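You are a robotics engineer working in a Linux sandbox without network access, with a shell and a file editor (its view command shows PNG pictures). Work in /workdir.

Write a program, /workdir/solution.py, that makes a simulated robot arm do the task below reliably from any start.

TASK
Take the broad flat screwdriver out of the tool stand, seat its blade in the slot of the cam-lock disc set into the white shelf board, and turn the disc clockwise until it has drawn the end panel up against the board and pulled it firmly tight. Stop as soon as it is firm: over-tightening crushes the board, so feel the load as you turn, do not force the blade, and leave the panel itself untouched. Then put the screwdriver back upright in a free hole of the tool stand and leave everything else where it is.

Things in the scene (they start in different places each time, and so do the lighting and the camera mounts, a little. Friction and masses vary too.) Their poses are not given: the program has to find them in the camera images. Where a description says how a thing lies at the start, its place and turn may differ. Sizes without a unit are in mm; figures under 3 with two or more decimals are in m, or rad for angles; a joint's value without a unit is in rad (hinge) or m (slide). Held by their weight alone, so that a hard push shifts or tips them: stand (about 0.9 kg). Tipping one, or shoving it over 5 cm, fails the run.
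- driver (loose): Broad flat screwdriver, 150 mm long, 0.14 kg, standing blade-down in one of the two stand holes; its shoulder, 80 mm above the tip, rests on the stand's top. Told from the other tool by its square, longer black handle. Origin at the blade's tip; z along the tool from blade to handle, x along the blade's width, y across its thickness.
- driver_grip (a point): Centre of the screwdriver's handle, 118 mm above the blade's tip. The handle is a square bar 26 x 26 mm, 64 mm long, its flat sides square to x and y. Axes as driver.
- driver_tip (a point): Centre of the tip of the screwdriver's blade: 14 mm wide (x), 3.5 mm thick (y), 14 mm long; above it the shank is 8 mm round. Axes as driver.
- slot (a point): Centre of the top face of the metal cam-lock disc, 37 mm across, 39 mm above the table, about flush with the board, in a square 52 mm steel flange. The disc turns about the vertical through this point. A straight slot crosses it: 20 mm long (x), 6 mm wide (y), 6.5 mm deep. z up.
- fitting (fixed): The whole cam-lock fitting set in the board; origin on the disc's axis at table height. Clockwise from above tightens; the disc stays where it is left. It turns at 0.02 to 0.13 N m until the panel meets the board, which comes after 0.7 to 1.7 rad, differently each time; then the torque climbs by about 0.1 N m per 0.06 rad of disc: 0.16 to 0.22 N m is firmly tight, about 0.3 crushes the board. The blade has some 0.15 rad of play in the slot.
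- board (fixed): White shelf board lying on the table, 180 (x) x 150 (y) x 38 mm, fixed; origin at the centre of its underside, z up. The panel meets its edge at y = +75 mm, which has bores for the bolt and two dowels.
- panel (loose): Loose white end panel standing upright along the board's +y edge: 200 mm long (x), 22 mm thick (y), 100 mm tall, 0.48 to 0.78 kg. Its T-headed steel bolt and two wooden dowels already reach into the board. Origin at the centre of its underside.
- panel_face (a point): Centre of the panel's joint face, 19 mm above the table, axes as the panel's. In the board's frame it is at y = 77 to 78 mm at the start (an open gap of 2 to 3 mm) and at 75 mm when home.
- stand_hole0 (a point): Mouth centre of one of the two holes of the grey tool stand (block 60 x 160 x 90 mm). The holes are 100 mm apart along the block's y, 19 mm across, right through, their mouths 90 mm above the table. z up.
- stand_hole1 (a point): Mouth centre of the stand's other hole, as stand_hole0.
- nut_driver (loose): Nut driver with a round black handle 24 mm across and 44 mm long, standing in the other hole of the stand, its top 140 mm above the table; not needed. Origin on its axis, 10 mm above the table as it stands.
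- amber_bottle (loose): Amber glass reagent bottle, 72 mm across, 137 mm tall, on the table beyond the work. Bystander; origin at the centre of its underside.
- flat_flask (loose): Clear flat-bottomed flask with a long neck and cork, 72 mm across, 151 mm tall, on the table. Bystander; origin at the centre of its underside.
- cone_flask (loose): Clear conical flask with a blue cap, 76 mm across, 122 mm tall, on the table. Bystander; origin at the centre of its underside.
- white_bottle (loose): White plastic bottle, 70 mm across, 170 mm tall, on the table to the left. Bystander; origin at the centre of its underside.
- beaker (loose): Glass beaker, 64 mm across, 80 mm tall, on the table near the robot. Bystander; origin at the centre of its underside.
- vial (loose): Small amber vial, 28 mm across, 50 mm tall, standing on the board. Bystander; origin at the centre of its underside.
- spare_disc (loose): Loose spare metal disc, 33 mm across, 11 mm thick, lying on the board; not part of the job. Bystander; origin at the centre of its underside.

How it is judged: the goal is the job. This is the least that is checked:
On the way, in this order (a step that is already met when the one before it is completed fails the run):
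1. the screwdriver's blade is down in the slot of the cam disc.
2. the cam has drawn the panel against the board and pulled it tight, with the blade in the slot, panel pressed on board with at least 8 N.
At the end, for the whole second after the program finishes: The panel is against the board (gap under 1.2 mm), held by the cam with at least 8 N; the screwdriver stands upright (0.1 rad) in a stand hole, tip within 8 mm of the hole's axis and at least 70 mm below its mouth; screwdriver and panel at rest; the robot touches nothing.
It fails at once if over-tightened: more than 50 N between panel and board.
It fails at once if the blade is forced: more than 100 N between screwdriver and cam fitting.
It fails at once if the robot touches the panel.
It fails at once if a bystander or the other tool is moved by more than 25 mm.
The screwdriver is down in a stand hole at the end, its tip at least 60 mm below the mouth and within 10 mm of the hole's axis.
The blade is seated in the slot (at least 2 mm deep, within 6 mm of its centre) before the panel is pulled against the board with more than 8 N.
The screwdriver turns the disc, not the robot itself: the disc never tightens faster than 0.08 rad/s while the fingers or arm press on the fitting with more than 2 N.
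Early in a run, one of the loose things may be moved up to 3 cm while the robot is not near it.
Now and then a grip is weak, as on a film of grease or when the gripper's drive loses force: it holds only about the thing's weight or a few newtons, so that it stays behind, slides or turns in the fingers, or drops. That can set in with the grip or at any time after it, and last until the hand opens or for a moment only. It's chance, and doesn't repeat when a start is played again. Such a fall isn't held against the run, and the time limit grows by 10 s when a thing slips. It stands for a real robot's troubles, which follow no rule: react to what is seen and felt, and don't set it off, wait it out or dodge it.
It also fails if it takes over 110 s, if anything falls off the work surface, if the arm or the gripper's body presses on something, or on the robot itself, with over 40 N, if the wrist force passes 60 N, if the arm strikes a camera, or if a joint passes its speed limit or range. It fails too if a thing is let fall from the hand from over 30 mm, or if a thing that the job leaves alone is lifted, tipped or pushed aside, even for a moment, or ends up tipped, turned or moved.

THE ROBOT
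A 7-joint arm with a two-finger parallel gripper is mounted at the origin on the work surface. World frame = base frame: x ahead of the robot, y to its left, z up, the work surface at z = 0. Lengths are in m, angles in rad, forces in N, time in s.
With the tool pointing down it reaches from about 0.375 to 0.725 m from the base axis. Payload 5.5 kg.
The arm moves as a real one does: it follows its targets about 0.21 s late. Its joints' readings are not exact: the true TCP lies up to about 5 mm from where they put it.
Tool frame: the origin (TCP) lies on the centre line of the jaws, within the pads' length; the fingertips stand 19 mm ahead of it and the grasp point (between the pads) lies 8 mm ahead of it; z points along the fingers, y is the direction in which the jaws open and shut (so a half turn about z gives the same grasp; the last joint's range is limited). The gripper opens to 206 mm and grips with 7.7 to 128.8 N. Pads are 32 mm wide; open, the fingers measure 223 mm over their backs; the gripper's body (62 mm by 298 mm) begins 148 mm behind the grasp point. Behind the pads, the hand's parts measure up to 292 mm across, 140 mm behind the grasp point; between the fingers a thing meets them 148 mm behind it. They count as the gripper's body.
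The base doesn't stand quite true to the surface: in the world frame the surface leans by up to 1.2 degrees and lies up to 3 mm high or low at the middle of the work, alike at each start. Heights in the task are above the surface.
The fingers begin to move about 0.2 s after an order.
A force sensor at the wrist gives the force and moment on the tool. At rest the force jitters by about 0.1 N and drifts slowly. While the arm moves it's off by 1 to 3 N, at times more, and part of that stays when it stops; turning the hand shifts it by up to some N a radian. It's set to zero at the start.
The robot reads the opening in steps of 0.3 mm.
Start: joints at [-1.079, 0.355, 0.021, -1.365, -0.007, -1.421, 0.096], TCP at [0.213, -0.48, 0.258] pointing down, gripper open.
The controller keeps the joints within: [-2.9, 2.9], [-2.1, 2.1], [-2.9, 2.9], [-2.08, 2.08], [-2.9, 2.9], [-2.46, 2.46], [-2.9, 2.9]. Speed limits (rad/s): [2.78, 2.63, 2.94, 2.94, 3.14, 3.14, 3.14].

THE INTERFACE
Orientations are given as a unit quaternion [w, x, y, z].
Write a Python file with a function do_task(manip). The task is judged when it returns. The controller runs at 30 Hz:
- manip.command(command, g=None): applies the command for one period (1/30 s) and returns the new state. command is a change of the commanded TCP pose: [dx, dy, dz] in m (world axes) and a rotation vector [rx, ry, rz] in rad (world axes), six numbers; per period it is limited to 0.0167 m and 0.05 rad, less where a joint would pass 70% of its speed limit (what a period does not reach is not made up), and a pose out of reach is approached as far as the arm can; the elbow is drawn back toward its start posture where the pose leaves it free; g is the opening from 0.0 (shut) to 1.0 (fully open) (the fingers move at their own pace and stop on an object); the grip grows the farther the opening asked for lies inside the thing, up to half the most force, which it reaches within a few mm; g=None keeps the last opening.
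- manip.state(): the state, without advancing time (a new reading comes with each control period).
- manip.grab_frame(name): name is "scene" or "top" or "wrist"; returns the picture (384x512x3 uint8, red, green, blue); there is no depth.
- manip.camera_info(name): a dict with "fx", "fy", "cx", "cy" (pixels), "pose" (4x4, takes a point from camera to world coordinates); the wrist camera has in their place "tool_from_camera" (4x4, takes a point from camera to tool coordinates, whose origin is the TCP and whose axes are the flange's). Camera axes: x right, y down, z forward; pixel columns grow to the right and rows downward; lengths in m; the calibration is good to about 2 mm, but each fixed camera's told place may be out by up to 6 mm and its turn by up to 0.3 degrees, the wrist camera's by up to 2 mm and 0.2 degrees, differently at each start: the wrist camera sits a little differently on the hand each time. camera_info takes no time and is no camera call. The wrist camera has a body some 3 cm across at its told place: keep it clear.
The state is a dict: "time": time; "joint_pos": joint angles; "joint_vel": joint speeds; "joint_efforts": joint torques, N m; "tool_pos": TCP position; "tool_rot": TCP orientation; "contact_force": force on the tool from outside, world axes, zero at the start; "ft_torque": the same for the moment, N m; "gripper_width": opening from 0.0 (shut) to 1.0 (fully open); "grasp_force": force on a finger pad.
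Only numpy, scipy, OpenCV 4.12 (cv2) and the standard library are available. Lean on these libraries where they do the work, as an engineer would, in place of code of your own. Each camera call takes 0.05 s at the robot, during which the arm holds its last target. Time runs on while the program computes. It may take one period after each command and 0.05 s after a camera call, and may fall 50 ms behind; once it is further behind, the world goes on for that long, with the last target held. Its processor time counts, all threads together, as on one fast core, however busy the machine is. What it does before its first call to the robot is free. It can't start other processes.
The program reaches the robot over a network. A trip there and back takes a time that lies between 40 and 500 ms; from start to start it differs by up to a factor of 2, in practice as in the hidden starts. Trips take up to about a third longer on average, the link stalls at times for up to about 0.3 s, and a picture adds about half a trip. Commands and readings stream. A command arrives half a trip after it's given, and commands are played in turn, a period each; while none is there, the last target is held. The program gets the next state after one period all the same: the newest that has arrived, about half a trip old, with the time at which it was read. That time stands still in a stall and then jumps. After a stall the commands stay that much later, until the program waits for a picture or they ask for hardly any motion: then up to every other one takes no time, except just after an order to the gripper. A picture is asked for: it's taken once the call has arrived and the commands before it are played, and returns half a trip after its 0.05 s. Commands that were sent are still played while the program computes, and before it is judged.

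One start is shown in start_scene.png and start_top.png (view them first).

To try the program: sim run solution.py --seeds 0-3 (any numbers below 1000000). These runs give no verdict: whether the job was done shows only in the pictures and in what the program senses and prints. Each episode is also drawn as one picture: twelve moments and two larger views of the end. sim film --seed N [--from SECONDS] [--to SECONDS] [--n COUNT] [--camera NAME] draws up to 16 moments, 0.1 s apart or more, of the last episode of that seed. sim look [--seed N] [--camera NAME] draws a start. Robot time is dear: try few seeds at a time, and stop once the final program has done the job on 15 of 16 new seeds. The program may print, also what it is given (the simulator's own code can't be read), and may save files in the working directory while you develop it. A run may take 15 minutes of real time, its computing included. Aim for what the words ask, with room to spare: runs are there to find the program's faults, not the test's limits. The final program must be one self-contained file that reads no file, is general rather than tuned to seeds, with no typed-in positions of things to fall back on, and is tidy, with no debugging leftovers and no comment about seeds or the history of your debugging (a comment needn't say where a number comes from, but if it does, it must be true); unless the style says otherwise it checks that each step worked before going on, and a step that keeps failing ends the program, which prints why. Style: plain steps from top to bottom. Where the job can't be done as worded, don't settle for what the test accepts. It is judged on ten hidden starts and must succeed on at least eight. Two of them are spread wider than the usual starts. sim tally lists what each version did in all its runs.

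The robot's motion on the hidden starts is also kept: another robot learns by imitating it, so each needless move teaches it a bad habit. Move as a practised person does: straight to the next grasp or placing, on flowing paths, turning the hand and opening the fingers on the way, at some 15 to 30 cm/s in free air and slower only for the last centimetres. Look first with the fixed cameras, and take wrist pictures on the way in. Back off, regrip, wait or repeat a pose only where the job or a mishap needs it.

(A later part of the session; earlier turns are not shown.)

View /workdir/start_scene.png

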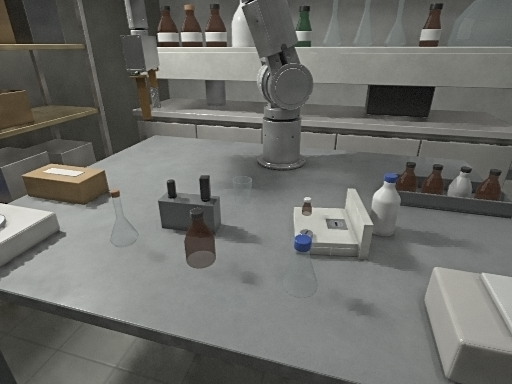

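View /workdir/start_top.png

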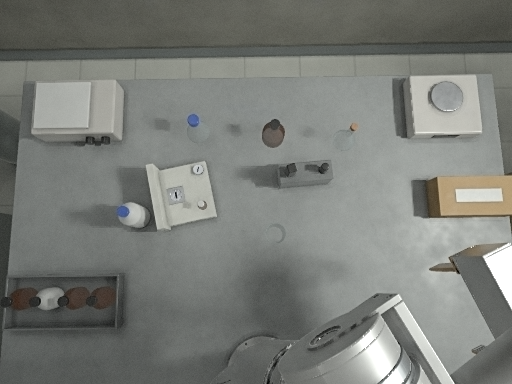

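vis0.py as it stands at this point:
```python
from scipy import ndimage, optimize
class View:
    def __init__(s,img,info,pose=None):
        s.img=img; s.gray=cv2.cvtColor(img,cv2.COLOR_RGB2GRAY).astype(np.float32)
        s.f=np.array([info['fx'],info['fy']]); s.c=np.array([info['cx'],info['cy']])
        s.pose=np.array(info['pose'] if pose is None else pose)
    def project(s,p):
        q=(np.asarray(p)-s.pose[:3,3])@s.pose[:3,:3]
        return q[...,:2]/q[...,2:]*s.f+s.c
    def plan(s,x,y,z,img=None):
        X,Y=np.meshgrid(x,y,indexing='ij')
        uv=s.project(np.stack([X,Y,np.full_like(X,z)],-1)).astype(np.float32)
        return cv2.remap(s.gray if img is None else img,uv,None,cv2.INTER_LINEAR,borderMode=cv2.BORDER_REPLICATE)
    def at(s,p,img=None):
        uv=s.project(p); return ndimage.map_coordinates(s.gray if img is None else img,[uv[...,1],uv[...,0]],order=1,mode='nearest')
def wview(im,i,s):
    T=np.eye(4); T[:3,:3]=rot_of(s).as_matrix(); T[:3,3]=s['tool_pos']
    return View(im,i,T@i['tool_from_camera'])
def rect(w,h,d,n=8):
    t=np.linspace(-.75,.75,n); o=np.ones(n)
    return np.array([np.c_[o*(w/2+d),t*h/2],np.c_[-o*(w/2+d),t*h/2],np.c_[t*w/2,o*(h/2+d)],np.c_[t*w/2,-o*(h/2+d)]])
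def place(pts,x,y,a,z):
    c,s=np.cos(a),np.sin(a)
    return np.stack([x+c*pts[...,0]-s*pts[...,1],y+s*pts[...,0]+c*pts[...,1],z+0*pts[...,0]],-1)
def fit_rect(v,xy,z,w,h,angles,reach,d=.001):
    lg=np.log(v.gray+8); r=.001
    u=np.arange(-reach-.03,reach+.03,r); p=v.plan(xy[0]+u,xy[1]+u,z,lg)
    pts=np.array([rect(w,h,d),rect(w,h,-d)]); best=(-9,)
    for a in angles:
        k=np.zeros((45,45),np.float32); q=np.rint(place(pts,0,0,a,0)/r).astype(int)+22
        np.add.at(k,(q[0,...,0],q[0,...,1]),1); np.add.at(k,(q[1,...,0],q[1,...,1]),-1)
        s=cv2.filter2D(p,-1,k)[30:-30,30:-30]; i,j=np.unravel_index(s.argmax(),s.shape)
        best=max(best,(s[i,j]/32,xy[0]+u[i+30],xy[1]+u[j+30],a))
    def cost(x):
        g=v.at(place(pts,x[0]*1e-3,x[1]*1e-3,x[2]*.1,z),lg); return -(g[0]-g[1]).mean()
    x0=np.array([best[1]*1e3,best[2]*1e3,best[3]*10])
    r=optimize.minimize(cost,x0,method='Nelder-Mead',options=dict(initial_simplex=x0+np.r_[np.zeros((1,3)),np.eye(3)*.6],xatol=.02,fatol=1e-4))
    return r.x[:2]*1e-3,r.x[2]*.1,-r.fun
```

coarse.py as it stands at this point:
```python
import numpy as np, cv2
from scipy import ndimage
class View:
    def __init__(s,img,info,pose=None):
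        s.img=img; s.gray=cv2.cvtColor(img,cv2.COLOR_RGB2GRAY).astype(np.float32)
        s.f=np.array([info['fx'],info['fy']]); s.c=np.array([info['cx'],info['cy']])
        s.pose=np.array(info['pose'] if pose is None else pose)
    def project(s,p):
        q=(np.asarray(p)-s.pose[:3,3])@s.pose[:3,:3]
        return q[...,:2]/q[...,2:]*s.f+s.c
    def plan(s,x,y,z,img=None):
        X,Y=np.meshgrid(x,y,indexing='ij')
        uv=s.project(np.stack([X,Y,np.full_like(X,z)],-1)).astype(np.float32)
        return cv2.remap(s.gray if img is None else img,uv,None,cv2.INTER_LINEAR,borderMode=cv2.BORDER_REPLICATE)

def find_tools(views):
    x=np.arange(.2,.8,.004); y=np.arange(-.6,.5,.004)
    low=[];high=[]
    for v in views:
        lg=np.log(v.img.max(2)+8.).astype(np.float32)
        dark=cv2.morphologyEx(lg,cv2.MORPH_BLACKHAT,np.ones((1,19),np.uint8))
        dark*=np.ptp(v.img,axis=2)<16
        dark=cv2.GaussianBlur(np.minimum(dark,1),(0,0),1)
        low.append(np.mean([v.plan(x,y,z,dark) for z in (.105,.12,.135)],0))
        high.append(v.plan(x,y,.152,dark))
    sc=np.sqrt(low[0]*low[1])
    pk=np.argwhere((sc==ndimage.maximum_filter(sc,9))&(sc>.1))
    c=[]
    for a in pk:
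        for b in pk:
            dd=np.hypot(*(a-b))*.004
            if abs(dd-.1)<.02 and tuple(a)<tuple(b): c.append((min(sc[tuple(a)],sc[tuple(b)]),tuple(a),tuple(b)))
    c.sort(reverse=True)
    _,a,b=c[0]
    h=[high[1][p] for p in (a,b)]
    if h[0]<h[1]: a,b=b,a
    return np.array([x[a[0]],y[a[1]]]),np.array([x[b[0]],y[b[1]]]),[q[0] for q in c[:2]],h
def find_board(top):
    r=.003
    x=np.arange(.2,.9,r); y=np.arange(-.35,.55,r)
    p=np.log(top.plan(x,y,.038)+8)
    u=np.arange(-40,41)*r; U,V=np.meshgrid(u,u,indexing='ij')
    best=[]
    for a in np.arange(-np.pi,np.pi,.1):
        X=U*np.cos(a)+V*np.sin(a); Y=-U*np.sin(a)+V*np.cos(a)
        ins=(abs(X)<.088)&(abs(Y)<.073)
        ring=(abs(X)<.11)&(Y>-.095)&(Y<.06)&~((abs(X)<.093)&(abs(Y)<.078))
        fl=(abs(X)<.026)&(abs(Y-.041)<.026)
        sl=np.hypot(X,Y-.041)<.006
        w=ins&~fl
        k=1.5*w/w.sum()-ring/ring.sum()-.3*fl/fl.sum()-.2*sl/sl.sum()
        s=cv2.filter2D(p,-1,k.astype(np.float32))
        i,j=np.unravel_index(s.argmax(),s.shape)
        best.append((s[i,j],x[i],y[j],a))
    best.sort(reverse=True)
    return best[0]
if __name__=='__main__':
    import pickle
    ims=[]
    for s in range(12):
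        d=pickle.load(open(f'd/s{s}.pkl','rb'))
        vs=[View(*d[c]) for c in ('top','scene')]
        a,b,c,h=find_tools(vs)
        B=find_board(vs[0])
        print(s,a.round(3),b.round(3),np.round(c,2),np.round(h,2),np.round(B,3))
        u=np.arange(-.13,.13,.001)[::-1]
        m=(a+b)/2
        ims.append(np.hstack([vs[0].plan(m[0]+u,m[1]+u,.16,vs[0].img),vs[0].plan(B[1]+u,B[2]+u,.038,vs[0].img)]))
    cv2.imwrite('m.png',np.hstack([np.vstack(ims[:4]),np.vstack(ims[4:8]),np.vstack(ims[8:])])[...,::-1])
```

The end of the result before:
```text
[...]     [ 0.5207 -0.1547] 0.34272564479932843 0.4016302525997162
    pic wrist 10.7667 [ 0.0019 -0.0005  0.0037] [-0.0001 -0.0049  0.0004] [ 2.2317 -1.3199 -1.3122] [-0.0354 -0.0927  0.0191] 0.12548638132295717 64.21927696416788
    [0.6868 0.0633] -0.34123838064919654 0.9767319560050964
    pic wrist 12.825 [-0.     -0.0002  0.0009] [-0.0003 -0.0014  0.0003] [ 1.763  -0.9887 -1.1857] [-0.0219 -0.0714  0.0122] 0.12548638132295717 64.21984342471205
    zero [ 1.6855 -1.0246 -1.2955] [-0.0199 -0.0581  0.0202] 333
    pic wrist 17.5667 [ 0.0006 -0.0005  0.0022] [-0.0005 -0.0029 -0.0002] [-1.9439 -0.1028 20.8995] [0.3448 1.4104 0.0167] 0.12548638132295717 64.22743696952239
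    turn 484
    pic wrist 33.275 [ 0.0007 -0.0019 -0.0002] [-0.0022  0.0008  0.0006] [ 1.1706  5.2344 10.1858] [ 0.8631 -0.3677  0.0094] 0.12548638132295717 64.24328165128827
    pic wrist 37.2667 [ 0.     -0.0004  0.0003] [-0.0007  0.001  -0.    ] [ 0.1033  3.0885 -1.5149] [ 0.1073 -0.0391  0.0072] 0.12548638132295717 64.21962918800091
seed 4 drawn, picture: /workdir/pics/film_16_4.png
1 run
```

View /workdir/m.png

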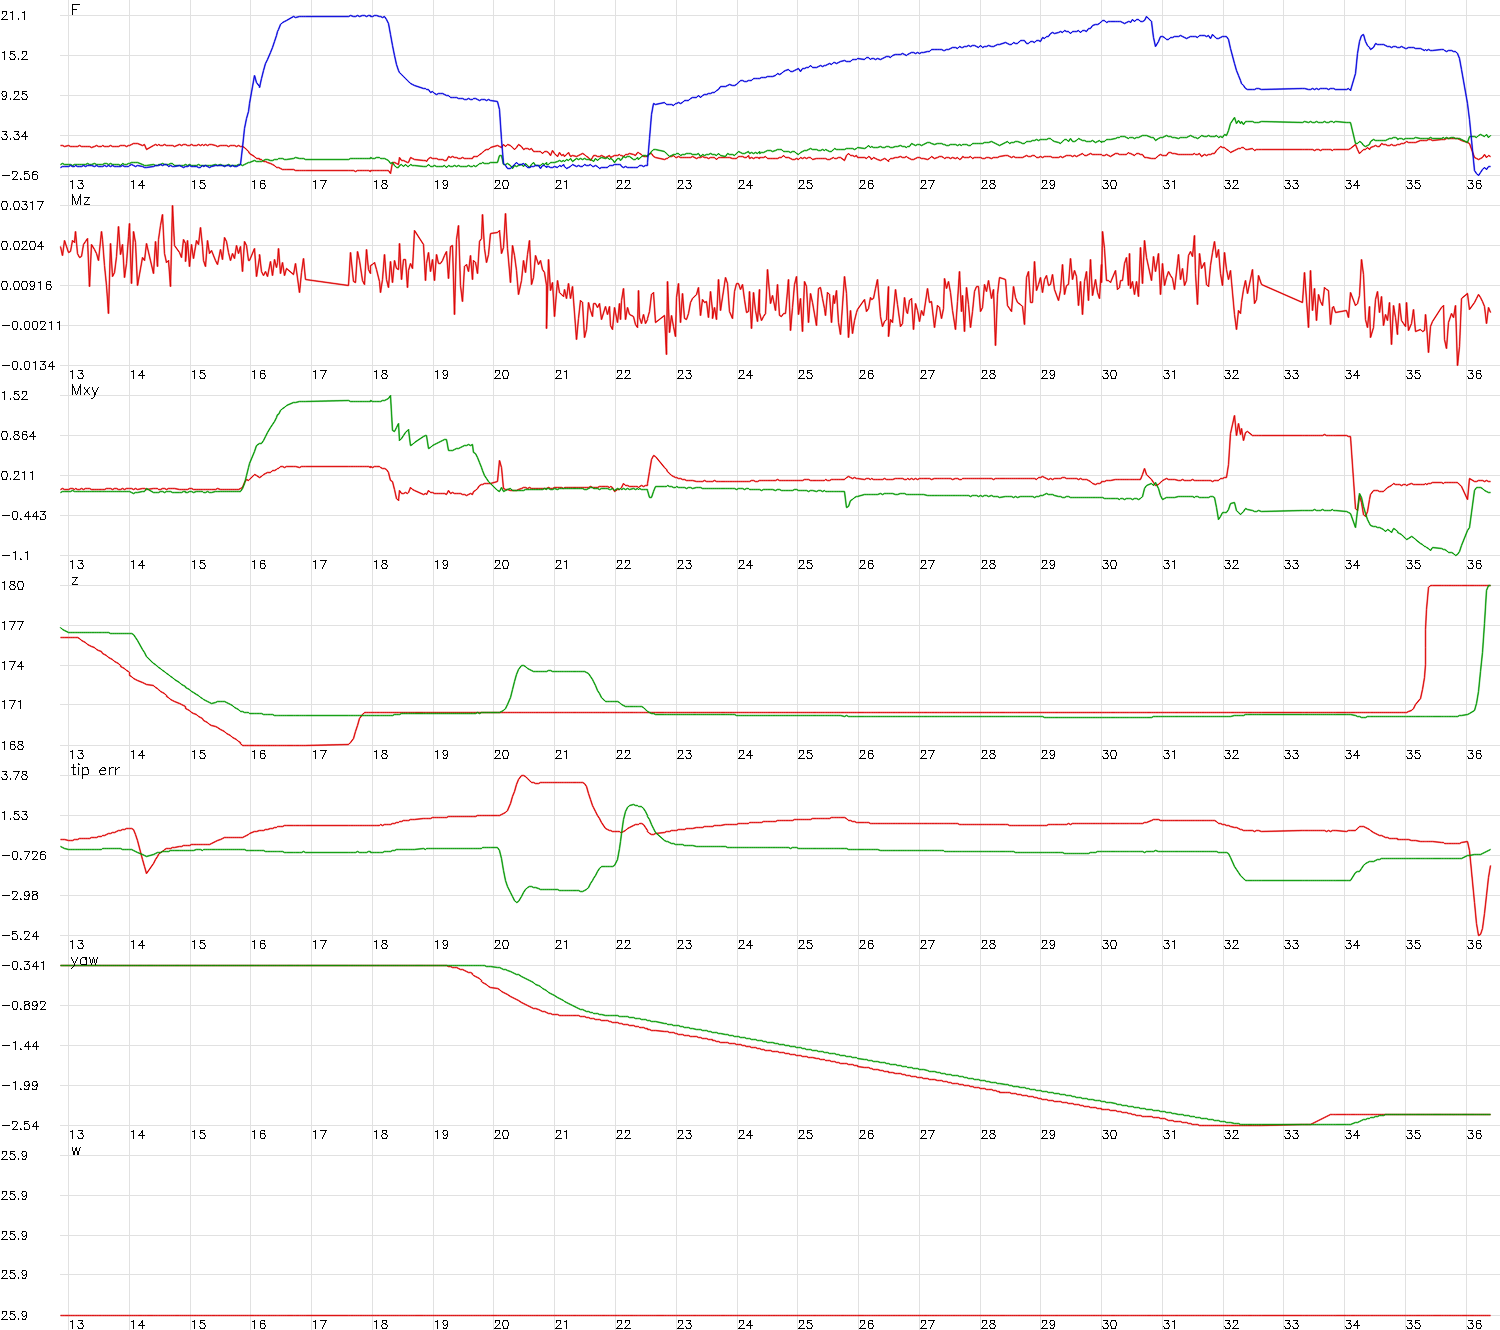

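```bash
cd /workdir; python3 - <<'E'
exec(open('lib0.py').read()); exec(open('vis0.py').read())
log,pics=pickle.load(open('/workdir/d/e3.pkl','rb'))
im=[cv2.resize(p[1][120:260,190:320],None,fx=4,fy=4,interpolation=cv2.INTER_CUBIC) for p in pics]
cv2.imwrite('/workdir/m.png',np.vstack([np.hstack(im[i:i+3]) for i in (0,3)])[...,::-1])
k=pics[1][-1]
print(pics[1][3])
for p,y,s in log[k-5:k+12]: print(s['time'],p,s['tool_pos'])
log,pics=pickle.load(open('/workdir/d/e1.pkl','rb'))
for c,im,i,s,*_ in pics:
    v=wview(im,i,s); print(s['tool_pos'],fit_rect(v,(.68,.062),.039,.02,.006,[-.33],.015),fit_rect(v,(.52,-.15),.16,.026,.026,[.33],.015))
E
```

View /workdir/m.png

```text
{'time': 10.7667, 'joint_pos': array([ 0.126 ,  0.6154,  0.1191, -1.0901, -0.0705, -1.4351,  0.4822]), 'joint_vel': array([ 0.0016,  0.0004, -0.0124, -0.0237,  0.0081,  0.0293,  0.0025]), 'joint_efforts': array([ 18.2669, -55.7189, -17.4241,  16.7358,   2.8993,   4.5313,   0.5116]), 'tool_pos': array([0.6377, 0.0731, 0.2037]), 'tool_rot': array([-0.0003,  0.9922, -0.1245,  0.0024]), 'contact_force': array([ 2.2317, -1.3199, -1.3122]), 'ft_torque': array([-0.0354, -0.0927,  0.0191]), 'grasp_force': 64.21927696416788, 'gripper_width': 0.12548638132295717}
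9.8917 [0.6358 0.0736 0.2   ] [0.6337 0.0584 0.2835]
9.925 [0.6358 0.0736 0.2   ] [0.6344 0.0595 0.2833]
9.9583 [0.6358 0.0736 0.2   ] [0.6348 0.0602 0.2831]
9.9917 [0.6358 0.0736 0.2   ] [0.6351 0.0607 0.2827]
10.025 [0.6358 0.0736 0.2   ] [0.6352 0.0611 0.2821]
10.8 [0.6358 0.0736 0.2   ] [0.6376 0.0731 0.2033]
10.8917 [0.6359 0.0736 0.1999] [0.6368 0.073  0.2022]
10.925 [0.6362 0.0735 0.1998] [0.6365 0.073  0.2018]
10.9583 [0.6367 0.0734 0.1995] [0.6363 0.0731 0.2014]
10.9583 [0.6376 0.0733 0.1991] [0.6363 0.0731 0.2014]
10.9833 [0.6387 0.073  0.1986] [0.6362 0.0731 0.2012]
11.0167 [0.6402 0.0727 0.1979] [0.6361 0.0731 0.201 ]
11.05 [0.642  0.0724 0.1971] [0.636  0.0732 0.2008]
11.0833 [0.6441 0.072  0.1961] [0.636  0.0732 0.2007]
11.1583 [0.6465 0.0715 0.195 ] [0.6361 0.0733 0.2006]
11.1917 [0.6491 0.071  0.1937] [0.6361 0.0733 0.2006]
11.225 [0.652  0.0704 0.1924] [0.6361 0.0733 0.2006]
[ 0.5237 -0.1506  0.2208] (array([0.6773, 0.06  ]), np.float64(-0.3429048367850891), np.float64(1.1488614082336426)) (array([ 0.5207, -0.1591]), np.float64(0.3400821943062948), np.float64(0.45325222611427307))
[ 0.5241 -0.1486  0.2205] (array([0.6783, 0.0629]), np.float64(-0.3285124841416391), np.float64(1.2121284008026123)) (array([ 0.5212, -0.157 ]), np.float64(0.34236197321765066), np.float64(0.4517740309238434))
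[ 0.4844 -0.1485  0.2006] (array([0.6766, 0.0634]), np.float64(-0.3211231971045743), np.float64(1.4182310104370117)) (array([ 0.5188, -0.156 ]), np.float64(0.3159357212042324), np.float64(0.4172733426094055))
[ 0.5241 -0.1494  0.1909] (array([0.6787, 0.0592]), np.float64(-0.3170371178784517), np.float64(1.2798974514007568)) (array([ 0.5208, -0.1599]), np.float64(0.34068044756796523), np.float64(0.4764377176761627))
[0.6362 0.0618 0.2106] (array([0.6801, 0.0581]), np.float64(-0.3550723743469406), np.float64(1.0233961343765259)) (array([ 0.5172, -0.1362]), np.float64(0.3128519600155075), np.float64(0.006748870015144348))
[0.6762 0.0638 0.1714] (array([0.6811, 0.0601]), np.float64(-0.327693536897849), np.float64(1.0498974323272705)) (array([ 0.5334, -0.1407]), np.float64(0.4017436978646698), np.float64(0.004832550883293152))
[0.6756 0.0633 0.1704] (array([0.6807, 0.0616]), np.float64(-0.33319935079259494), np.float64(0.9710012674331665)) (array([ 0.5201, -0.1358]), np.float64(0.3400865023401809), np.float64(0.004435613751411438))
[0.6762 0.0632 0.1705] (array([0.6795, 0.0588]), np.float64(-0.3397560587167456), np.float64(1.0486998558044434)) (array([ 0.4934, -0.2201]), np.float64(0.3186041243254072), np.float64(0.006856739521026611))
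```

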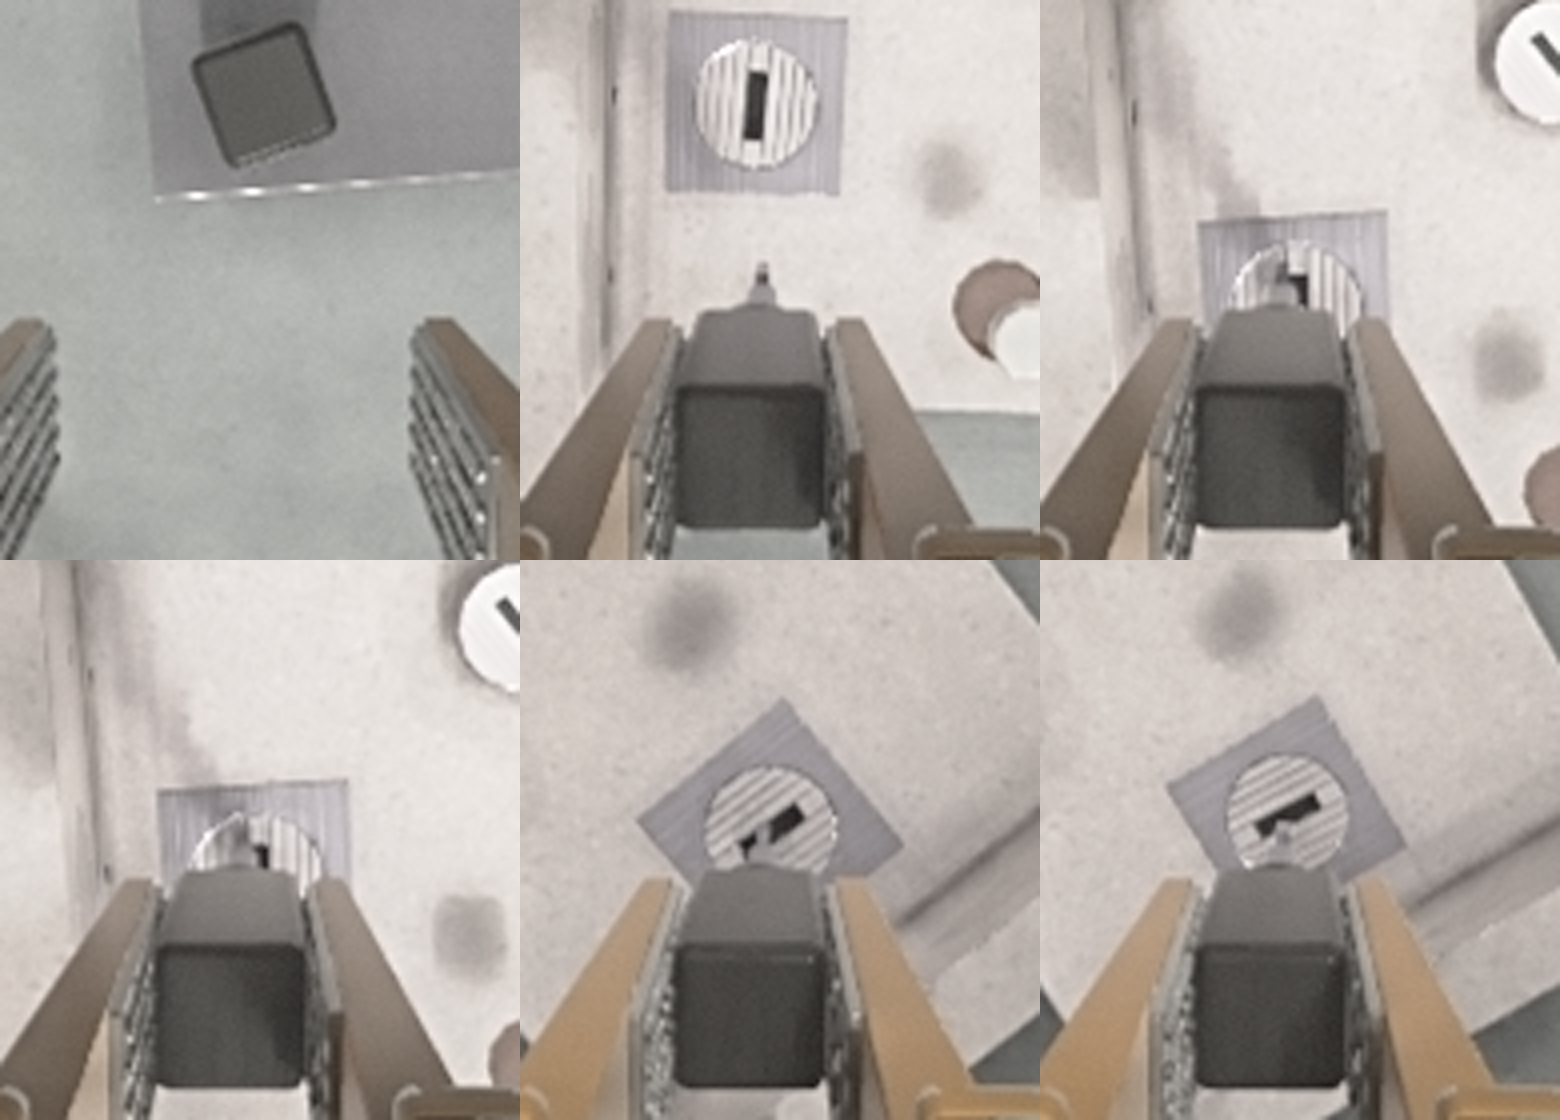

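```bash
cd /workdir; cat lib0.py vis0.py > p4.py; cat >> p4.py <<'E'
def do_task(m):
    a=Arm(m); sl=np.array([.68,.061]); p=np.array([.64,.072,.2])
    def look(tag):
        im=m.grab_frame('wrist'); s=m.state(); i=m.camera_info('wrist'); a.pics.append((tag,im,i,dict(s),a.p.copy(),a.yaw,len(a.log)))
    a.move(p+[0,0,.08],-.3,.13); a.move(p,T=.6); a.hold(.1); look('down'); look('again'); look('again')
    for tag,d,T in [('+x',[.02,0,0],.6),('-x',[-.02,0,0],.6),('+y',[0,.02,0],.6),('-y',[0,-.02,0],.6),('+y3',[0,.003,0],.3),('+y3',[0,.003,0],.3),('-y3',[0,-.003,0],.3),('-z',[0,0,-.02],.6),('+z',[0,0,.02],.6)]:
        a.move(a.p+d,T=T); a.hold(.2); look(tag); look('again')
    a.save('d/e4.pkl')
E
sim run p4.py --seeds 4;python3 - <<'E'
exec(open('lib0.py').read()); exec(open('vis0.py').read())
log,pics=pickle.load(open('/workdir/d/e4.pkl','rb'))
for c,im,i,s,p,y,_ in pics:
    v=wview(im,i,s); xy,an,_=fit_rect(v,(.68,.062),.039,.02,.006,[-.33],.015)
    print('%6s %.2f'%(c,s['time']),(xy*1e3).round(1),'px',v.project([*xy,.039]).round(1),'err',((s['tool_pos']-p)*1e3).round(1),(rot_of(s).as_matrix()[:2,2]*1e3).round(1),s['joint_pos'],(s['joint_vel']*1e3).round(0))
E
```

```text
seed 4: ran (27.79 s)
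  peaks (forces smoothed over 0.04 s; joint_speed as a share of its limit): {'wrist_N': 2.51, 'joint_speed': 0.18}
seed 4 drawn, picture: /workdir/pics/film_17_4.png
1 run
  down 5.85 [686.   64.1] px [245.4 150.5] err [ 1.5 -0.3  3.1] [ 3.7 -0.3] [ 0.0399  0.5948  0.2702 -1.1232 -0.1528 -1.4386  0.5856] [  9.   0. -17. -12.  10.  32.  -6.]
 again 6.58 [679.7  61.8] px [248.4 153.7] err [ 0.1 -0.4  0.4] [ 0.9 -0.3] [ 0.0408  0.5959  0.268  -1.1288 -0.1511 -1.4344  0.5849] [ 1. -0. -0. -1. -1.  2.  0.]
 again 7.31 [679.9  61.7] px [248.4 153.5] err [ 0.1 -0.4  0.4] [ 0.9 -0.3] [ 0.0408  0.5959  0.2679 -1.1289 -0.1511 -1.4344  0.5849] [-1. -1.  0.  1. -0. -1.  0.]
    +x 8.89 [680.2  59.1] px [254.9 169.4] err [ 0.2 -1.   0.7] [ 1.6 -2.5] [ 0.0532  0.6484  0.2555 -1.0351 -0.1568 -1.4742  0.5728] [  4.   3. -15.   6.  -0.  -2.  -3.]
 again 9.44 [679.5  61.7] px [253.4 170.4] err [ 0.2 -0.6  0.4] [ 1.1 -0.8] [ 0.0533  0.6492  0.2542 -1.0339 -0.1544 -1.4745  0.5723] [-0. -0. -1.  1.  2. -1.  1.]
    -x 11.03 [679.9  61.8] px [248.7 154.2] err [ 0.8 -0.4  1.2] [ 2.4 -0.1] [ 0.0751  0.6073  0.2073 -1.107  -0.1195 -1.4361  0.5623] [  7.   0. -12.  -6.   6.   4.  -3.]
 again 11.77 [679.9  61.8] px [248.5 153.7] err [ 0.2 -0.4  0.8] [ 1.5 -0.2] [ 0.0758  0.6073  0.2061 -1.1082 -0.1188 -1.4357  0.5619] [-0.  2.  0. -0. -0.  0. -0.]
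    +y 13.29 [679.6  60.9] px [265.4 148.9] err [ 0.4 -0.8  0.4] [ 1.5 -0.4] [ 0.1143  0.6167  0.1924 -1.093  -0.1126 -1.4401  0.5871] [ 3.  1. -5.  5.  2. -4.  1.]
 again 13.93 [680.1  61.7] px [264.9 148.4] err [ 0.1 -0.4  0.4] [ 1.  -0.3] [ 0.1151  0.6169  0.1921 -1.0924 -0.1122 -1.4409  0.5871] [-1.  0. -0.  0.  0. -1.  0.]
    -y 15.48 [680.9  61.3] px [247.8 152.2] err [-0.3 -0.9 -0.8] [-1.6 -0.6] [ 0.0937  0.6167  0.1726 -1.0969 -0.1006 -1.4374  0.5495] [-0. -6. -4.  0.  3.  3. -2.]
 again 16.14 [680.   61.7] px [248.  153.7] err [ 0.2 -0.9  0.4] [ 1.  -0.3] [ 0.0937  0.6148  0.1722 -1.0969 -0.1004 -1.4367  0.5492] [-0. -0.  0.  0.  1.  0. -1.]
   +y3 17.36 [680.1  61.8] px [250.5 152.2] err [-0.5 -0.5  0.8] [ 1.3 -0.5] [ 0.1024  0.6148  0.1665 -1.0962 -0.0974 -1.4367  0.5513] [ 1. -1. -3. 14.  1. -1.  1.]
 again 18.02 [679.5  61.7] px [251.3 153.5] err [ 0.5 -0.3  0.5] [ 1.9 -0.1] [ 0.1026  0.6167  0.1662 -1.0936 -0.0973 -1.4367  0.5515] [-0.  4. -1. -0. -2. -0. -0.]
   +y3 19.25 [679.7  61.6] px [253.5 152.3] err [ 0.2 -0.4  0.4] [ 1.1 -0.3] [ 0.1098  0.6188  0.1616 -1.0905 -0.0949 -1.4381  0.5545] [ 1.  1. -2.  2.  1. -2. -1.]
 again 19.86 [680.2  61.6] px [253.4 151.8] err [ 0.1 -0.4  0.4] [ 1.  -0.2] [ 0.1098  0.6188  0.1615 -1.0903 -0.0947 -1.4383  0.5545] [ 0.  0.  0.  1.  0. -0. -0.]
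   -y3 21.16 [680.   61.1] px [252.3 151.9] err [-0.3  0.8  0.5] [ 0.5 -0.5] [ 0.11    0.6188  0.1562 -1.0903 -0.0918 -1.4383  0.548 ] [ 0.  1. -1. -0.  1. -0. -2.]
 again 21.96 [679.8  61.1] px [251.3 152.5] err [-0.  -0.4  0.2] [ 0.3 -0.4] [ 0.1081  0.6195  0.1561 -1.0899 -0.0916 -1.4383  0.5477] [-0. -0. -1.  0.  1.  0. -0.]
    -z 23.52 [680.8  63.6] px [249.1 154.2] err [ 0.6 -0.3  0.9] [ 1.9 -0.1] [ 0.1143  0.6296  0.1415 -1.1265 -0.0851 -1.3891  0.5445] [ 4. -0. -2. -5.  1.  4. -1.]
 again 24.16 [679.8  61.9] px [250.7 154.2] err [ 0.2 -0.4  0.5] [ 1.1 -0.3] [ 0.1145  0.6298  0.1413 -1.1275 -0.085  -1.3888  0.5444] [ 0.  5. -1. -1.  0. -0.  0.]
    +z 25.63 [679.2  62.4] px [251.  152.9] err [-0.4  0.3 -0.2] [-0.1  0.2] [ 0.1145  0.6217  0.1453 -1.0878 -0.085  -1.4376  0.5441] [-0.  0.  2.  7.  0. -4.  1.]
 again 26.25 [680.2  61.9] px [251.6 152.3] err [-0.   0.6  0.6] [1.1 0.7] [ 0.1145  0.621   0.1458 -1.0867 -0.085  -1.4382  0.5439] [-0. -1.  1. -0. -1. -0. -0.]
```

```bash
cd /workdir; cat > solution.py <<'E'
"""Tighten a cam-lock fitting with a screwdriver taken from a tool stand.

Positions are in the table frame (z = height above the work surface), in m, rad, N and s.
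"""
import cv2
import numpy as np
from scipy import ndimage, optimize
from scipy.spatial.transform import Rotation

RATE = 30.0

SURFACE_TILT = Rotation.from_rotvec([0.0, 0.0, 0.0])
SURFACE_ORIGIN = np.array([0.0, 0.0, 0.0])

STAND_TOP, HOLE_RADIUS, HOLE_PITCH = 0.090, 0.0095, 0.100
DRIVER_LENGTH, HANDLE_WIDTH, HANDLE_START, SHOULDER = 0.150, 0.026, 0.086, 0.080
HANDLE_TOP = STAND_TOP - SHOULDER + DRIVER_LENGTH
DISC_TOP, SLOT_SIZE, SLOT_DEPTH = 0.039, (0.020, 0.006), 0.0065
SLOT_ON_BOARD = 0.041
TIP_AHEAD = 0.126
CARRY_HEIGHT = 0.175
OPEN, SHUT, FULL_OPENING = 0.33, 0.0, 0.206
FIRM_TORQUE, TORQUE_SLOPE = 0.19, 0.1 / 0.06
SENSOR_TO_TIP = 0.40


class StepFailed(Exception):
    pass


def wrap(angle, period, centre=0.0):
    return centre + (angle - centre + period / 2) % period - period / 2


def heading(yaw):
    return np.array([np.cos(yaw), np.sin(yaw)])


def pointing_down(yaw):
    return Rotation.from_euler("xz", [np.pi, yaw])


def homogeneous(rot, pos):
    matrix = np.eye(4)
    matrix[:3, :3], matrix[:3, 3] = rot.as_matrix(), pos
    return matrix


class Reading:
    def __init__(self, state):
        to_table = SURFACE_TILT.inv()
        self.time = state["time"]
        self.pos = to_table.apply(state["tool_pos"] - SURFACE_ORIGIN)
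        self.rot = to_table * Rotation.from_quat(np.roll(state["tool_rot"], -1))
        self.axes = self.rot.as_matrix()
        self.yaw = np.arctan2(self.axes[1, 0], self.axes[0, 0])
        self.force = to_table.apply(state["contact_force"])
        self.moment = to_table.apply(state["ft_torque"])
        self.twist = -self.moment @ self.axes[:, 2]
        self.width = state["gripper_width"] * FULL_OPENING
        self.grip = state["grasp_force"]

    def locate(self, point):
        return self.pos + self.axes @ point


class Arm:
    def __init__(self, manip):
        self.manip = manip
        self.now = Reading(manip.state())
        self.history = [self.now]
        self.pos, self.rot, self.yaw = self.now.pos, self.now.rot, self.now.yaw

    def step(self, pos, yaw, opening=None):
        rot = pointing_down(yaw)
        change = SURFACE_TILT.apply([pos - self.pos, (rot * self.rot.inv()).as_rotvec()])
        self.now = Reading(self.manip.command(change.ravel(), opening))
        self.pos, self.rot, self.yaw = np.array(pos), rot, yaw
        self.history.append(self.now)

    def hold(self, seconds, opening=None):
        for _ in range(round(seconds * RATE)):
            self.step(self.pos, self.yaw, opening)

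    def travel(self, legs, opening=None, blend=0.5):
        poses, times = [np.r_[self.pos, self.yaw]], [0.0]
        for pos, yaw, speed in legs:
            change = np.r_[pos, yaw] - poses[-1]
            times.append(times[-1] + max(np.linalg.norm(change[:3]) / speed, abs(change[3]) / 1.1, 1e-3))
            poses.append(poses[-1] + change)
        window = np.hanning(round(blend * RATE) + 2)[1:-1]
        ticks = np.arange(2 - len(window), times[-1] * RATE + len(window)) / RATE
        path = [np.convolve(np.interp(ticks, times, column), window / window.sum(), "valid")
                for column in np.transpose(poses)]
        for pose in np.transpose(path):
            self.step(pose[:3], pose[3], opening)

    def recent(self, name, count):
        return np.mean([getattr(r, name) for r in self.history[-count:]], axis=0)

    def look(self, camera):
        image, info = self.manip.grab_frame(camera), self.manip.camera_info(camera)
        self.now = Reading(self.manip.state())
        if camera != "wrist":
            return View(image, info, np.linalg.inv(homogeneous(SURFACE_TILT, SURFACE_ORIGIN)) @ info["pose"])
        mount = np.array(info["tool_from_camera"])
        return View(image, info, homogeneous(self.now.rot, self.now.pos) @ mount), View(image, info, mount)


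class View:
    def __init__(self, image, info, pose):
        self.image, self.pose = image, pose
        self.focal, self.centre = np.array([info["fx"], info["fy"]]), np.array([info["cx"], info["cy"]])
        self.light = np.log(cv2.cvtColor(image, cv2.COLOR_RGB2GRAY) + np.float32(8))

    def project(self, points):
        local = (points - self.pose[:3, 3]) @ self.pose[:3, :3]
        return local[..., :2] / local[..., 2:] * self.focal + self.centre

    def sample(self, points, layer=None):
        pixels = np.moveaxis(self.project(points), -1, 0)[::-1]
        return ndimage.map_coordinates(self.light if layer is None else layer, pixels, order=1, mode="nearest")

    def plan(self, xs, ys, z, layer=None):
        points = np.stack(np.broadcast_arrays(xs[:, None], ys, z), -1)
        return cv2.remap(self.light if layer is None else layer, self.project(points).astype(np.float32), None,
                         cv2.INTER_LINEAR, borderMode=cv2.BORDER_REPLICATE)


def place(points, x, y, yaw, z):
    c, s = np.cos(yaw), np.sin(yaw)
    u, v = points[..., 0], points[..., 1]
    return np.stack(np.broadcast_arrays(x + c * u - s * v, y + s * u + c * v, z), -1)


def rectangle(length, width, margin):
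    t, one = np.linspace(-0.375, 0.375, 8), np.ones(8)
    ends, sides = np.c_[one * (length / 2 + margin), t * width], np.c_[t * length, one * (width / 2 + margin)]
    return np.array([ends, sides, -ends, -sides])


def circle(radius, margin):
    return (radius + margin) * heading(np.arange(32) * np.pi / 16).T.reshape(4, 8, 2)


def refine(score, start, scale):
    """Local maximum of score near start; scale is the size of a first step in each parameter."""
    simplex = np.vstack([np.zeros(len(start)), np.eye(len(start))])
    result = optimize.minimize(lambda u: -score(start + u * scale), simplex[0], method="Nelder-Mead",
                               options={"initial_simplex": simplex, "xatol": 0.05, "fatol": 1e-3})
    return start + result.x * scale, -result.fun


def fit_dark_shape(view, outline, z, near, reach, yaws):
    """Place (xy), yaw and edge contrast of a dark shape at height z; outline(margin) gives its four sides."""
    cell, half = 0.001, 22
    rims = np.array([outline(cell), outline(-cell)])
    offsets = np.arange(-round(reach / cell) - half, round(reach / cell) + half + 1) * cell
    plan = view.plan(near[0] + offsets, near[1] + offsets, z)
    best = (-np.inf,)
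    for yaw in yaws:
        kernel = np.zeros((2 * half + 1,) * 2, np.float32)
        for rim, sign in zip(np.rint(place(rims, 0, 0, yaw, 0) / cell).astype(int) + half, (1, -1)):
            np.add.at(kernel, (rim[..., 0], rim[..., 1]), sign)
        _, peak, _, (j, i) = cv2.minMaxLoc(cv2.matchTemplate(plan, kernel, cv2.TM_CCORR))
        best = max(best, (peak, near[0] + offsets[i + half], near[1] + offsets[j + half], yaw))

    def contrast(pose):
        outer, inner = view.sample(place(rims, *pose, z))
        return (outer - inner).mean(axis=1)

    pose, _ = refine(lambda p: contrast(p).mean(), np.array(best[1:]), np.array([0.0006, 0.0006, 0.06]))
    return pose[:2], pose[2], contrast(pose)


def peaks(score, size, count):
    cells = np.argwhere(score == cv2.dilate(score, np.ones((size, size), np.uint8)))
    return cells[np.argsort(-score[tuple(cells.T)])[:count]]


def find_tools(top, scene):
    """Rough places of the screwdriver and of the nut driver: two black uprights a hole pitch apart."""
    xs, ys = np.arange(0.2, 0.8, 0.004), np.arange(-0.65, 0.5, 0.004)
    dark = []
    for view in (top, scene):
        value = np.log(view.image.max(axis=2) + np.float32(8))
        dark.append(np.minimum(cv2.morphologyEx(value, cv2.MORPH_BLACKHAT, np.ones((1, 19), np.uint8)), 1))
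    above, aside = (np.mean([view.plan(xs, ys, z, cv2.GaussianBlur(layer, (0, 0), 1)) for z in (0.105, 0.12, 0.135)], 0)
                    for view, layer in zip((top, scene), dark))
    score = np.sqrt(above * (aside + 0.1))
    colour = np.log(cv2.blur(top.image, (3, 3)) + np.float32(8))
    tint = np.abs(colour[..., 0] - colour[..., 2])
    spots = [(score[i, j], np.array([xs[i], ys[j]])) for i, j in peaks(score, 9, 30)]
    pairs = []
    for k, (_, a) in enumerate(spots):
        for weaker, b in spots[k + 1:]:
            misfit = (np.linalg.norm(a - b) - HOLE_PITCH) / 0.03
            if abs(misfit) < 1:
                between = top.sample(np.linspace([*a, 0.11], [*b, 0.11], 15), tint).max()
                pairs.append((weaker * (1 - misfit ** 2 / 2) - max(between - 0.15, 0), a, b))
    quality, a, b = max(pairs, key=lambda pair: pair[0], default=(0, None, None))
    if quality < 0.2:
        raise StepFailed("the two tools were not found in the fixed cameras")

    def bulk(spot):
        patch = np.stack(np.broadcast_arrays(spot[0], spot[1] + np.linspace(-0.025, 0.025, 15),
                                             np.linspace(0.105, 0.175, 20)[:, None]), -1)
        darkness = scene.sample(patch, dark[1])
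        return np.mean(darkness > 0.6 * darkness.max())

    print("tools", quality, sorted([round(p[0], 2) for p in pairs])[-2:], bulk(a), bulk(b))
    return (a, b) if bulk(a) > bulk(b) else (b, a)


def find_fitting(top):
    """Rough place and yaw of the slot: a dark spot in a grey flange, at its place on the white board."""
    xs, ys = np.arange(0.25, 0.85, 0.003), np.arange(-0.45, 0.6, 0.003)
    spots = cv2.morphologyEx(top.plan(xs, ys, DISC_TOP), cv2.MORPH_BLACKHAT, np.ones((5, 5), np.uint8))
    spots *= np.hypot(xs[:, None], ys) < 0.82
    yaws = np.arange(-np.pi, np.pi, 0.08)[:, None, None]
    board = [rectangle(0.18, 0.15, margin)[[0, 2, 3]] - [0, SLOT_ON_BOARD] for margin in (-0.007, 0.007)]
    best = (-np.inf,)
    for i, j in peaks(spots, 7, 25):
        inside, outside = (top.sample(place(rim, xs[i], ys[j], yaws, DISC_TOP)) for rim in board)
        edges = np.clip(inside - outside, -0.3, 0.3).mean(axis=2).min(axis=1).max()
        best = max(best, (edges * min(spots[i, j], 0.6), xs[i], ys[j]))
    if best[0] < 0.03:
        raise StepFailed("the board was not found in the top camera")
    xy, yaw, _ = fit_dark_shape(top, lambda m: rectangle(*SLOT_SIZE, 2 * m), DISC_TOP, best[1:], 0.004,
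                                np.arange(-np.pi / 2, np.pi / 2, 0.2))
    print("fitting", best, xy, yaw)
    return xy, yaw


def find_handle(view, near):
    return fit_dark_shape(view, lambda m: rectangle(HANDLE_WIDTH, HANDLE_WIDTH, m), HANDLE_TOP, near, 0.045,
                          np.arange(-np.pi / 4, np.pi / 4, 0.12))


def find_slot(view, near):
    return fit_dark_shape(view, lambda m: rectangle(*SLOT_SIZE, m), DISC_TOP - 0.002, near, 0.022,
                          np.arange(-np.pi / 2, np.pi / 2, 0.15))


def find_hole(view, near):
    return fit_dark_shape(view, lambda m: circle(HOLE_RADIUS, m), STAND_TOP, near, 0.02, [0.0])


def tcp_for(tip_at, yaw, tip):
    return np.asarray(tip_at) - pointing_down(yaw).apply(tip)


def lower(arm, tip, target, floor, lead, speed, rest_force):
    """Lower the tip onto target until it touches (True) or is at height floor (False)."""
    while True:
        at = arm.now.locate(tip)
        if arm.recent("force", 2)[2] - rest_force > 4.0:
            return True
        if at[2] <= floor:
            return False
        pos = arm.pos + np.r_[0.7 / RATE * (target - at[:2]), 0]
        pos[2] = np.clip(arm.now.pos[2] - lead, arm.pos[2] - speed / RATE, arm.pos[2])
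        arm.step(pos, arm.yaw)


def do_task(manip):
    arm = Arm(manip)
    top, scene = arm.look("top"), arm.look("scene")
    driver, _ = find_tools(top, scene)
    slot, slot_yaw = find_fitting(top)

    arm.travel([([driver[0] - 0.05, driver[1], 0.215], 0.0, 0.28)], OPEN, blend=0.7)
    arm.hold(0.5)
    view, _ = arm.look("wrist")
    driver, yaw, q = find_handle(view, driver)
    yaw = wrap(yaw, np.pi / 2)
    print("handle", driver, yaw, q)
    grasp_z = STAND_TOP - SHOULDER + TIP_AHEAD
    arm.travel([([*driver, 0.185], yaw, 0.15), ([*driver, grasp_z], yaw, 0.1)])
    arm.hold(0.2)
    arm.hold(0.5, SHUT)

    tip = np.array([0, 0, TIP_AHEAD])
    spot = slot - 0.042 * heading(slot_yaw)
    arm.travel([([*driver, 0.21], yaw, 0.12), ([*driver, CARRY_HEIGHT + TIP_AHEAD], yaw, 0.25),
                ([*spot, CARRY_HEIGHT + TIP_AHEAD], slot_yaw, 0.28), ([*spot, 0.085 + TIP_AHEAD], slot_yaw, 0.2),
                ([*spot, 0.065 + TIP_AHEAD], slot_yaw, 0.06)])
    arm.hold(0.6)
    view, hand = arm.look("wrist")
    slot, slot_yaw, q = find_slot(view, slot)
    slot_yaw = wrap(slot_yaw, np.pi, arm.yaw)
    xy, a, q2 = fit_dark_shape(hand, lambda m: rectangle(HANDLE_WIDTH, HANDLE_WIDTH, m), TIP_AHEAD - DRIVER_LENGTH, (0, 0), 0.01, [0])
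    print("slot", slot, slot_yaw, q, xy, a, q2)
    tip[:2] = xy
    arm.travel([(tcp_for([*slot, DISC_TOP + 0.014], slot_yaw, tip), slot_yaw, 0.08), (tcp_for([*slot, DISC_TOP + 0.009], slot_yaw, tip), slot_yaw, 0.015)])
    arm.hold(0.4)
    f0, m0, t0 = arm.recent("force", 8), arm.recent("moment", 8), arm.recent("twist", 8)
    lower(arm, tip, slot, 0.02, 0.0025, 0.005, f0[2])
    print("touch", arm.now.time, arm.now.locate(tip))
    arm.travel([([*arm.pos[:2], arm.now.pos[2] - 0.0015], arm.yaw, 0.01)], blend=0.2)
    arm.look("wrist")
    speed = 0
    start = arm.now.yaw
    while True:
        turned = start - wrap(arm.now.yaw, 2 * np.pi, arm.yaw)
        torque = arm.recent("twist", 4) - t0 + 0.0 * turned
        if torque > 0.18 or turned > 2.1:
            break
        moment = arm.recent("moment", 3) - m0
        side = np.array([-moment[1], moment[0]]) / SENSOR_TO_TIP
        push = arm.recent("force", 3)[2] - f0[2]
        shift = np.r_[side * 1e-4, (push - 10) * 4e-5] / RATE
        limit = max(0.7, turned + (0.205 - torque) / TORQUE_SLOPE)
        speed = min(speed + 0.4 / RATE, 0.3, max(limit - (start - arm.yaw), 0) * RATE)
        arm.step(arm.pos + shift, arm.yaw - speed / RATE)
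    print("firm", arm.now.time, turned, torque)
    arm.hold(0.8)
    arm.travel([(arm.pos, arm.yaw + 0.15, 0.1)])
    arm.hold(0.8)
    arm.look("wrist")
    yaw = arm.yaw
    spot = driver - 0.03 * heading(yaw)
    arm.travel([([*arm.pos[:2], 0.05 + TIP_AHEAD], yaw, 0.04), ([*arm.pos[:2], CARRY_HEIGHT + TIP_AHEAD], yaw, 0.25),
                ([*spot, CARRY_HEIGHT + TIP_AHEAD], yaw, 0.28), ([*spot, 0.115 + TIP_AHEAD], yaw, 0.12)])
    arm.hold(0.6)
    view, hand = arm.look("wrist")
    hole, _, q = find_hole(view, driver)
    print("hole", hole, driver, q)
    arm.travel([(tcp_for([*hole, STAND_TOP + 0.01], yaw, tip), yaw, 0.08)])
    arm.hold(0.4)
    f0 = arm.recent("force", 8)
    if lower(arm, tip, hole, STAND_TOP - 0.005, 0.004, 0.01, f0[2]):
        print("hit")
        return
    arm.travel([([*arm.pos[:2], grasp_z + 0.008], yaw, 0.07)])
    lower(arm, tip, hole, 0.0, 0.003, 0.008, f0[2])
    print("stand touch", arm.now.time, arm.now.locate(tip))
    arm.hold(0.5, OPEN)
    arm.travel([(arm.pos + [0, 0, 0.08], yaw, 0.2)])
E
cat > rec.py <<'E'

# ---- development recorder
import pickle as _pk, os as _os
np.set_printoptions(precision=4,suppress=True,linewidth=150)
_task=do_task
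class _Rec:
    def __init__(s,m): s.m=m; s.log=[]; s.pics=[]
    def state(s): return s.m.state()
    def camera_info(s,c): return s.m.camera_info(c)
    def command(s,c,g=None):
        st=s.m.command(c,g); s.log.append((np.array(c),g,st)); return st
    def grab_frame(s,c):
        im=s.m.grab_frame(c); s.pics.append((c,im,s.m.camera_info(c),s.m.state(),len(s.log))); return im
def do_task(m):
    r=_Rec(m); s0=m.state()
    try: _task(r)
    finally:
        f='d/rec_%s.pkl'%_os.urandom(3).hex(); _pk.dump((s0,r.log,r.pics),open(f,'wb')); print(f)
E
cat > go.sh <<'E'
cd /workdir; cat ${2:-solution.py} rec.py > dev.py; sim run dev.py --seeds $1 > o.txt; cat o.txt
python3 - <<'P'
import re,os
t=open('/workdir/o.txt').read()
for b in re.split(r'\n(?=seed \d+:)',t):
    s=re.match(r'seed (\d+):',b); f=re.search(r'd/rec_\w+\.pkl',b)
    if s and f: os.rename('/workdir/'+f[0],f'/workdir/d/r{s[1]}.pkl')
P
E
cat > t_coarse.py <<'E'
import pickle,time,sys,glob
from solution import *
np.set_printoptions(precision=3,suppress=True)
for s in range(12):
    d=pickle.load(open(f'd/s{s}.pkl','rb'))
    top,scene=[View(*d[c],np.array(d[c][1]['pose'])) for c in ('top','scene')]
    t=time.process_time(); print(s,find_tools(top,scene)); t1=time.process_time(); find_fitting(top); print(t1-t,time.process_time()-t1)
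E
python3 t_coarse.py
```

```text
tools 0.3448041556392298 [np.float64(0.27), np.float64(0.34)] 0.22333333333333333 0.37333333333333335
0 (array([ 0.46 , -0.322]), array([ 0.436, -0.394]))
fitting (np.float32(0.11401609), np.float64(0.6040000000000003), np.float64(0.07200000000000045)) [0.6   0.074] -0.3325229001507609
0.05432197799999994 0.03785035900000011
tools 0.7037106521420101 [np.float64(0.31), np.float64(0.7)] 0.49333333333333335 0.34
1 (array([ 0.48 , -0.338]), array([ 0.504, -0.434]))
fitting (np.float32(0.18), np.float64(0.5830000000000003), np.float64(0.30300000000000066)) [0.586 0.304] 0.2027493041534201
0.05055633000000004 0.04163470700000005
tools 0.5203244812416853 [np.float64(0.36), np.float64(0.52)] 0.3466666666666667 0.16
2 (array([ 0.428, -0.274]), array([ 0.432, -0.366]))
fitting (np.float32(0.14390568), np.float64(0.4510000000000002), np.float64(0.009000000000000397)) [0.447 0.011] -0.4137860280714566
0.04462955000000002 0.04252196500000016
tools 0.7071065440248783 [np.float64(0.31), np.float64(0.71)] 0.42333333333333334 0.15333333333333332
3 (array([ 0.392, -0.338]), array([ 0.4  , -0.238]))
fitting (np.float32(0.14367603), np.float64(0.5740000000000003), np.float64(0.1320000000000005)) [0.568 0.13 ] 0.03432184610929615
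0.05161444600000009 0.04063159399999994
tools 0.7341149009306028 [np.float64(0.24), np.float64(0.73)] 0.26 0.42
4 (array([ 0.524, -0.146]), array([ 0.528, -0.25 ]))
fitting (np.float32(0.09330672), np.float64(0.6730000000000004), np.float64(0.06300000000000044)) [0.675 0.062] -0.30137943792003674
0.039840281999999894 0.0404207860000001
tools 0.631440822426527 [np.float64(0.33), np.float64(0.63)] 0.4866666666666667 0.22
5 (array([ 0.552, -0.334]), array([ 0.596, -0.246]))
fitting (np.float32(0.18), np.float64(0.6130000000000003), np.float64(0.10500000000000048)) [0.618 0.102] -0.22959884600048958
0.056470346000000005 0.04092699799999999
tools 0.6618185816716838 [np.float64(0.2), np.float64(0.66)] 0.22666666666666666 0.41
6 (array([ 0.536, -0.326]), array([ 0.504, -0.23 ]))
fitting (np.float32(0.08137919), np.float64(0.5920000000000003), np.float64(0.16800000000000054)) [0.586 0.169] -0.17985392693195099
0.03444676000000002 0.03050526100000006
tools 0.7111946318986534 [np.float64(0.29), np.float64(0.71)] 0.5233333333333333 0.19666666666666666
7 (array([ 0.492, -0.314]), array([ 0.512, -0.206]))
fitting (np.float32(0.173572), np.float64(0.6100000000000003), np.float64(0.1260000000000005)) [0.612 0.126] -0.31532000778719743
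0.05071038499999991 0.03853329499999991
tools 0.5113389029569789 [np.float64(0.37), np.float64(0.51)] 0.18666666666666668 0.44
8 (array([ 0.464, -0.286]), array([ 0.436, -0.358]))
fitting (np.float32(0.15365231), np.float64(0.5170000000000002), np.float64(0.11400000000000049)) [0.523 0.114] 0.15630992426957915
0.04368853400000017 0.04142649200000004
tools 0.6448727965199468 [np.float64(0.64), np.float64(0.64)] 0.19666666666666666 0.33666666666666667
9 (array([ 0.54 , -0.174]), array([ 0.588, -0.25 ]))
fitting (np.float32(0.16332972), np.float64(0.6100000000000003), np.float64(0.16200000000000053)) [0.609 0.16 ] 0.09986417927692755
0.0466020359999999 0.04213323400000002
tools 0.5629635082740951 [np.float64(0.42), np.float64(0.56)] 0.3566666666666667 0.16
10 (array([ 0.496, -0.306]), array([ 0.456, -0.222]))
fitting (np.float32(0.101170994), np.float64(0.5020000000000002), np.float64(0.18900000000000056)) [0.499 0.19 ] -0.25184193950097533
0.04571361900000026 0.0344524009999998
tools 0.6813660202965305 [np.float64(0.24), np.float64(0.68)] 0.6066666666666667 0.21666666666666667
11 (array([ 0.492, -0.438]), array([ 0.484, -0.35 ]))
fitting (np.float32(0.16460514), np.float64(0.5050000000000002), np.float64(0.06600000000000045)) [0.508 0.064] -0.3717962022688569
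0.04218144800000001 0.036209534000000154
```

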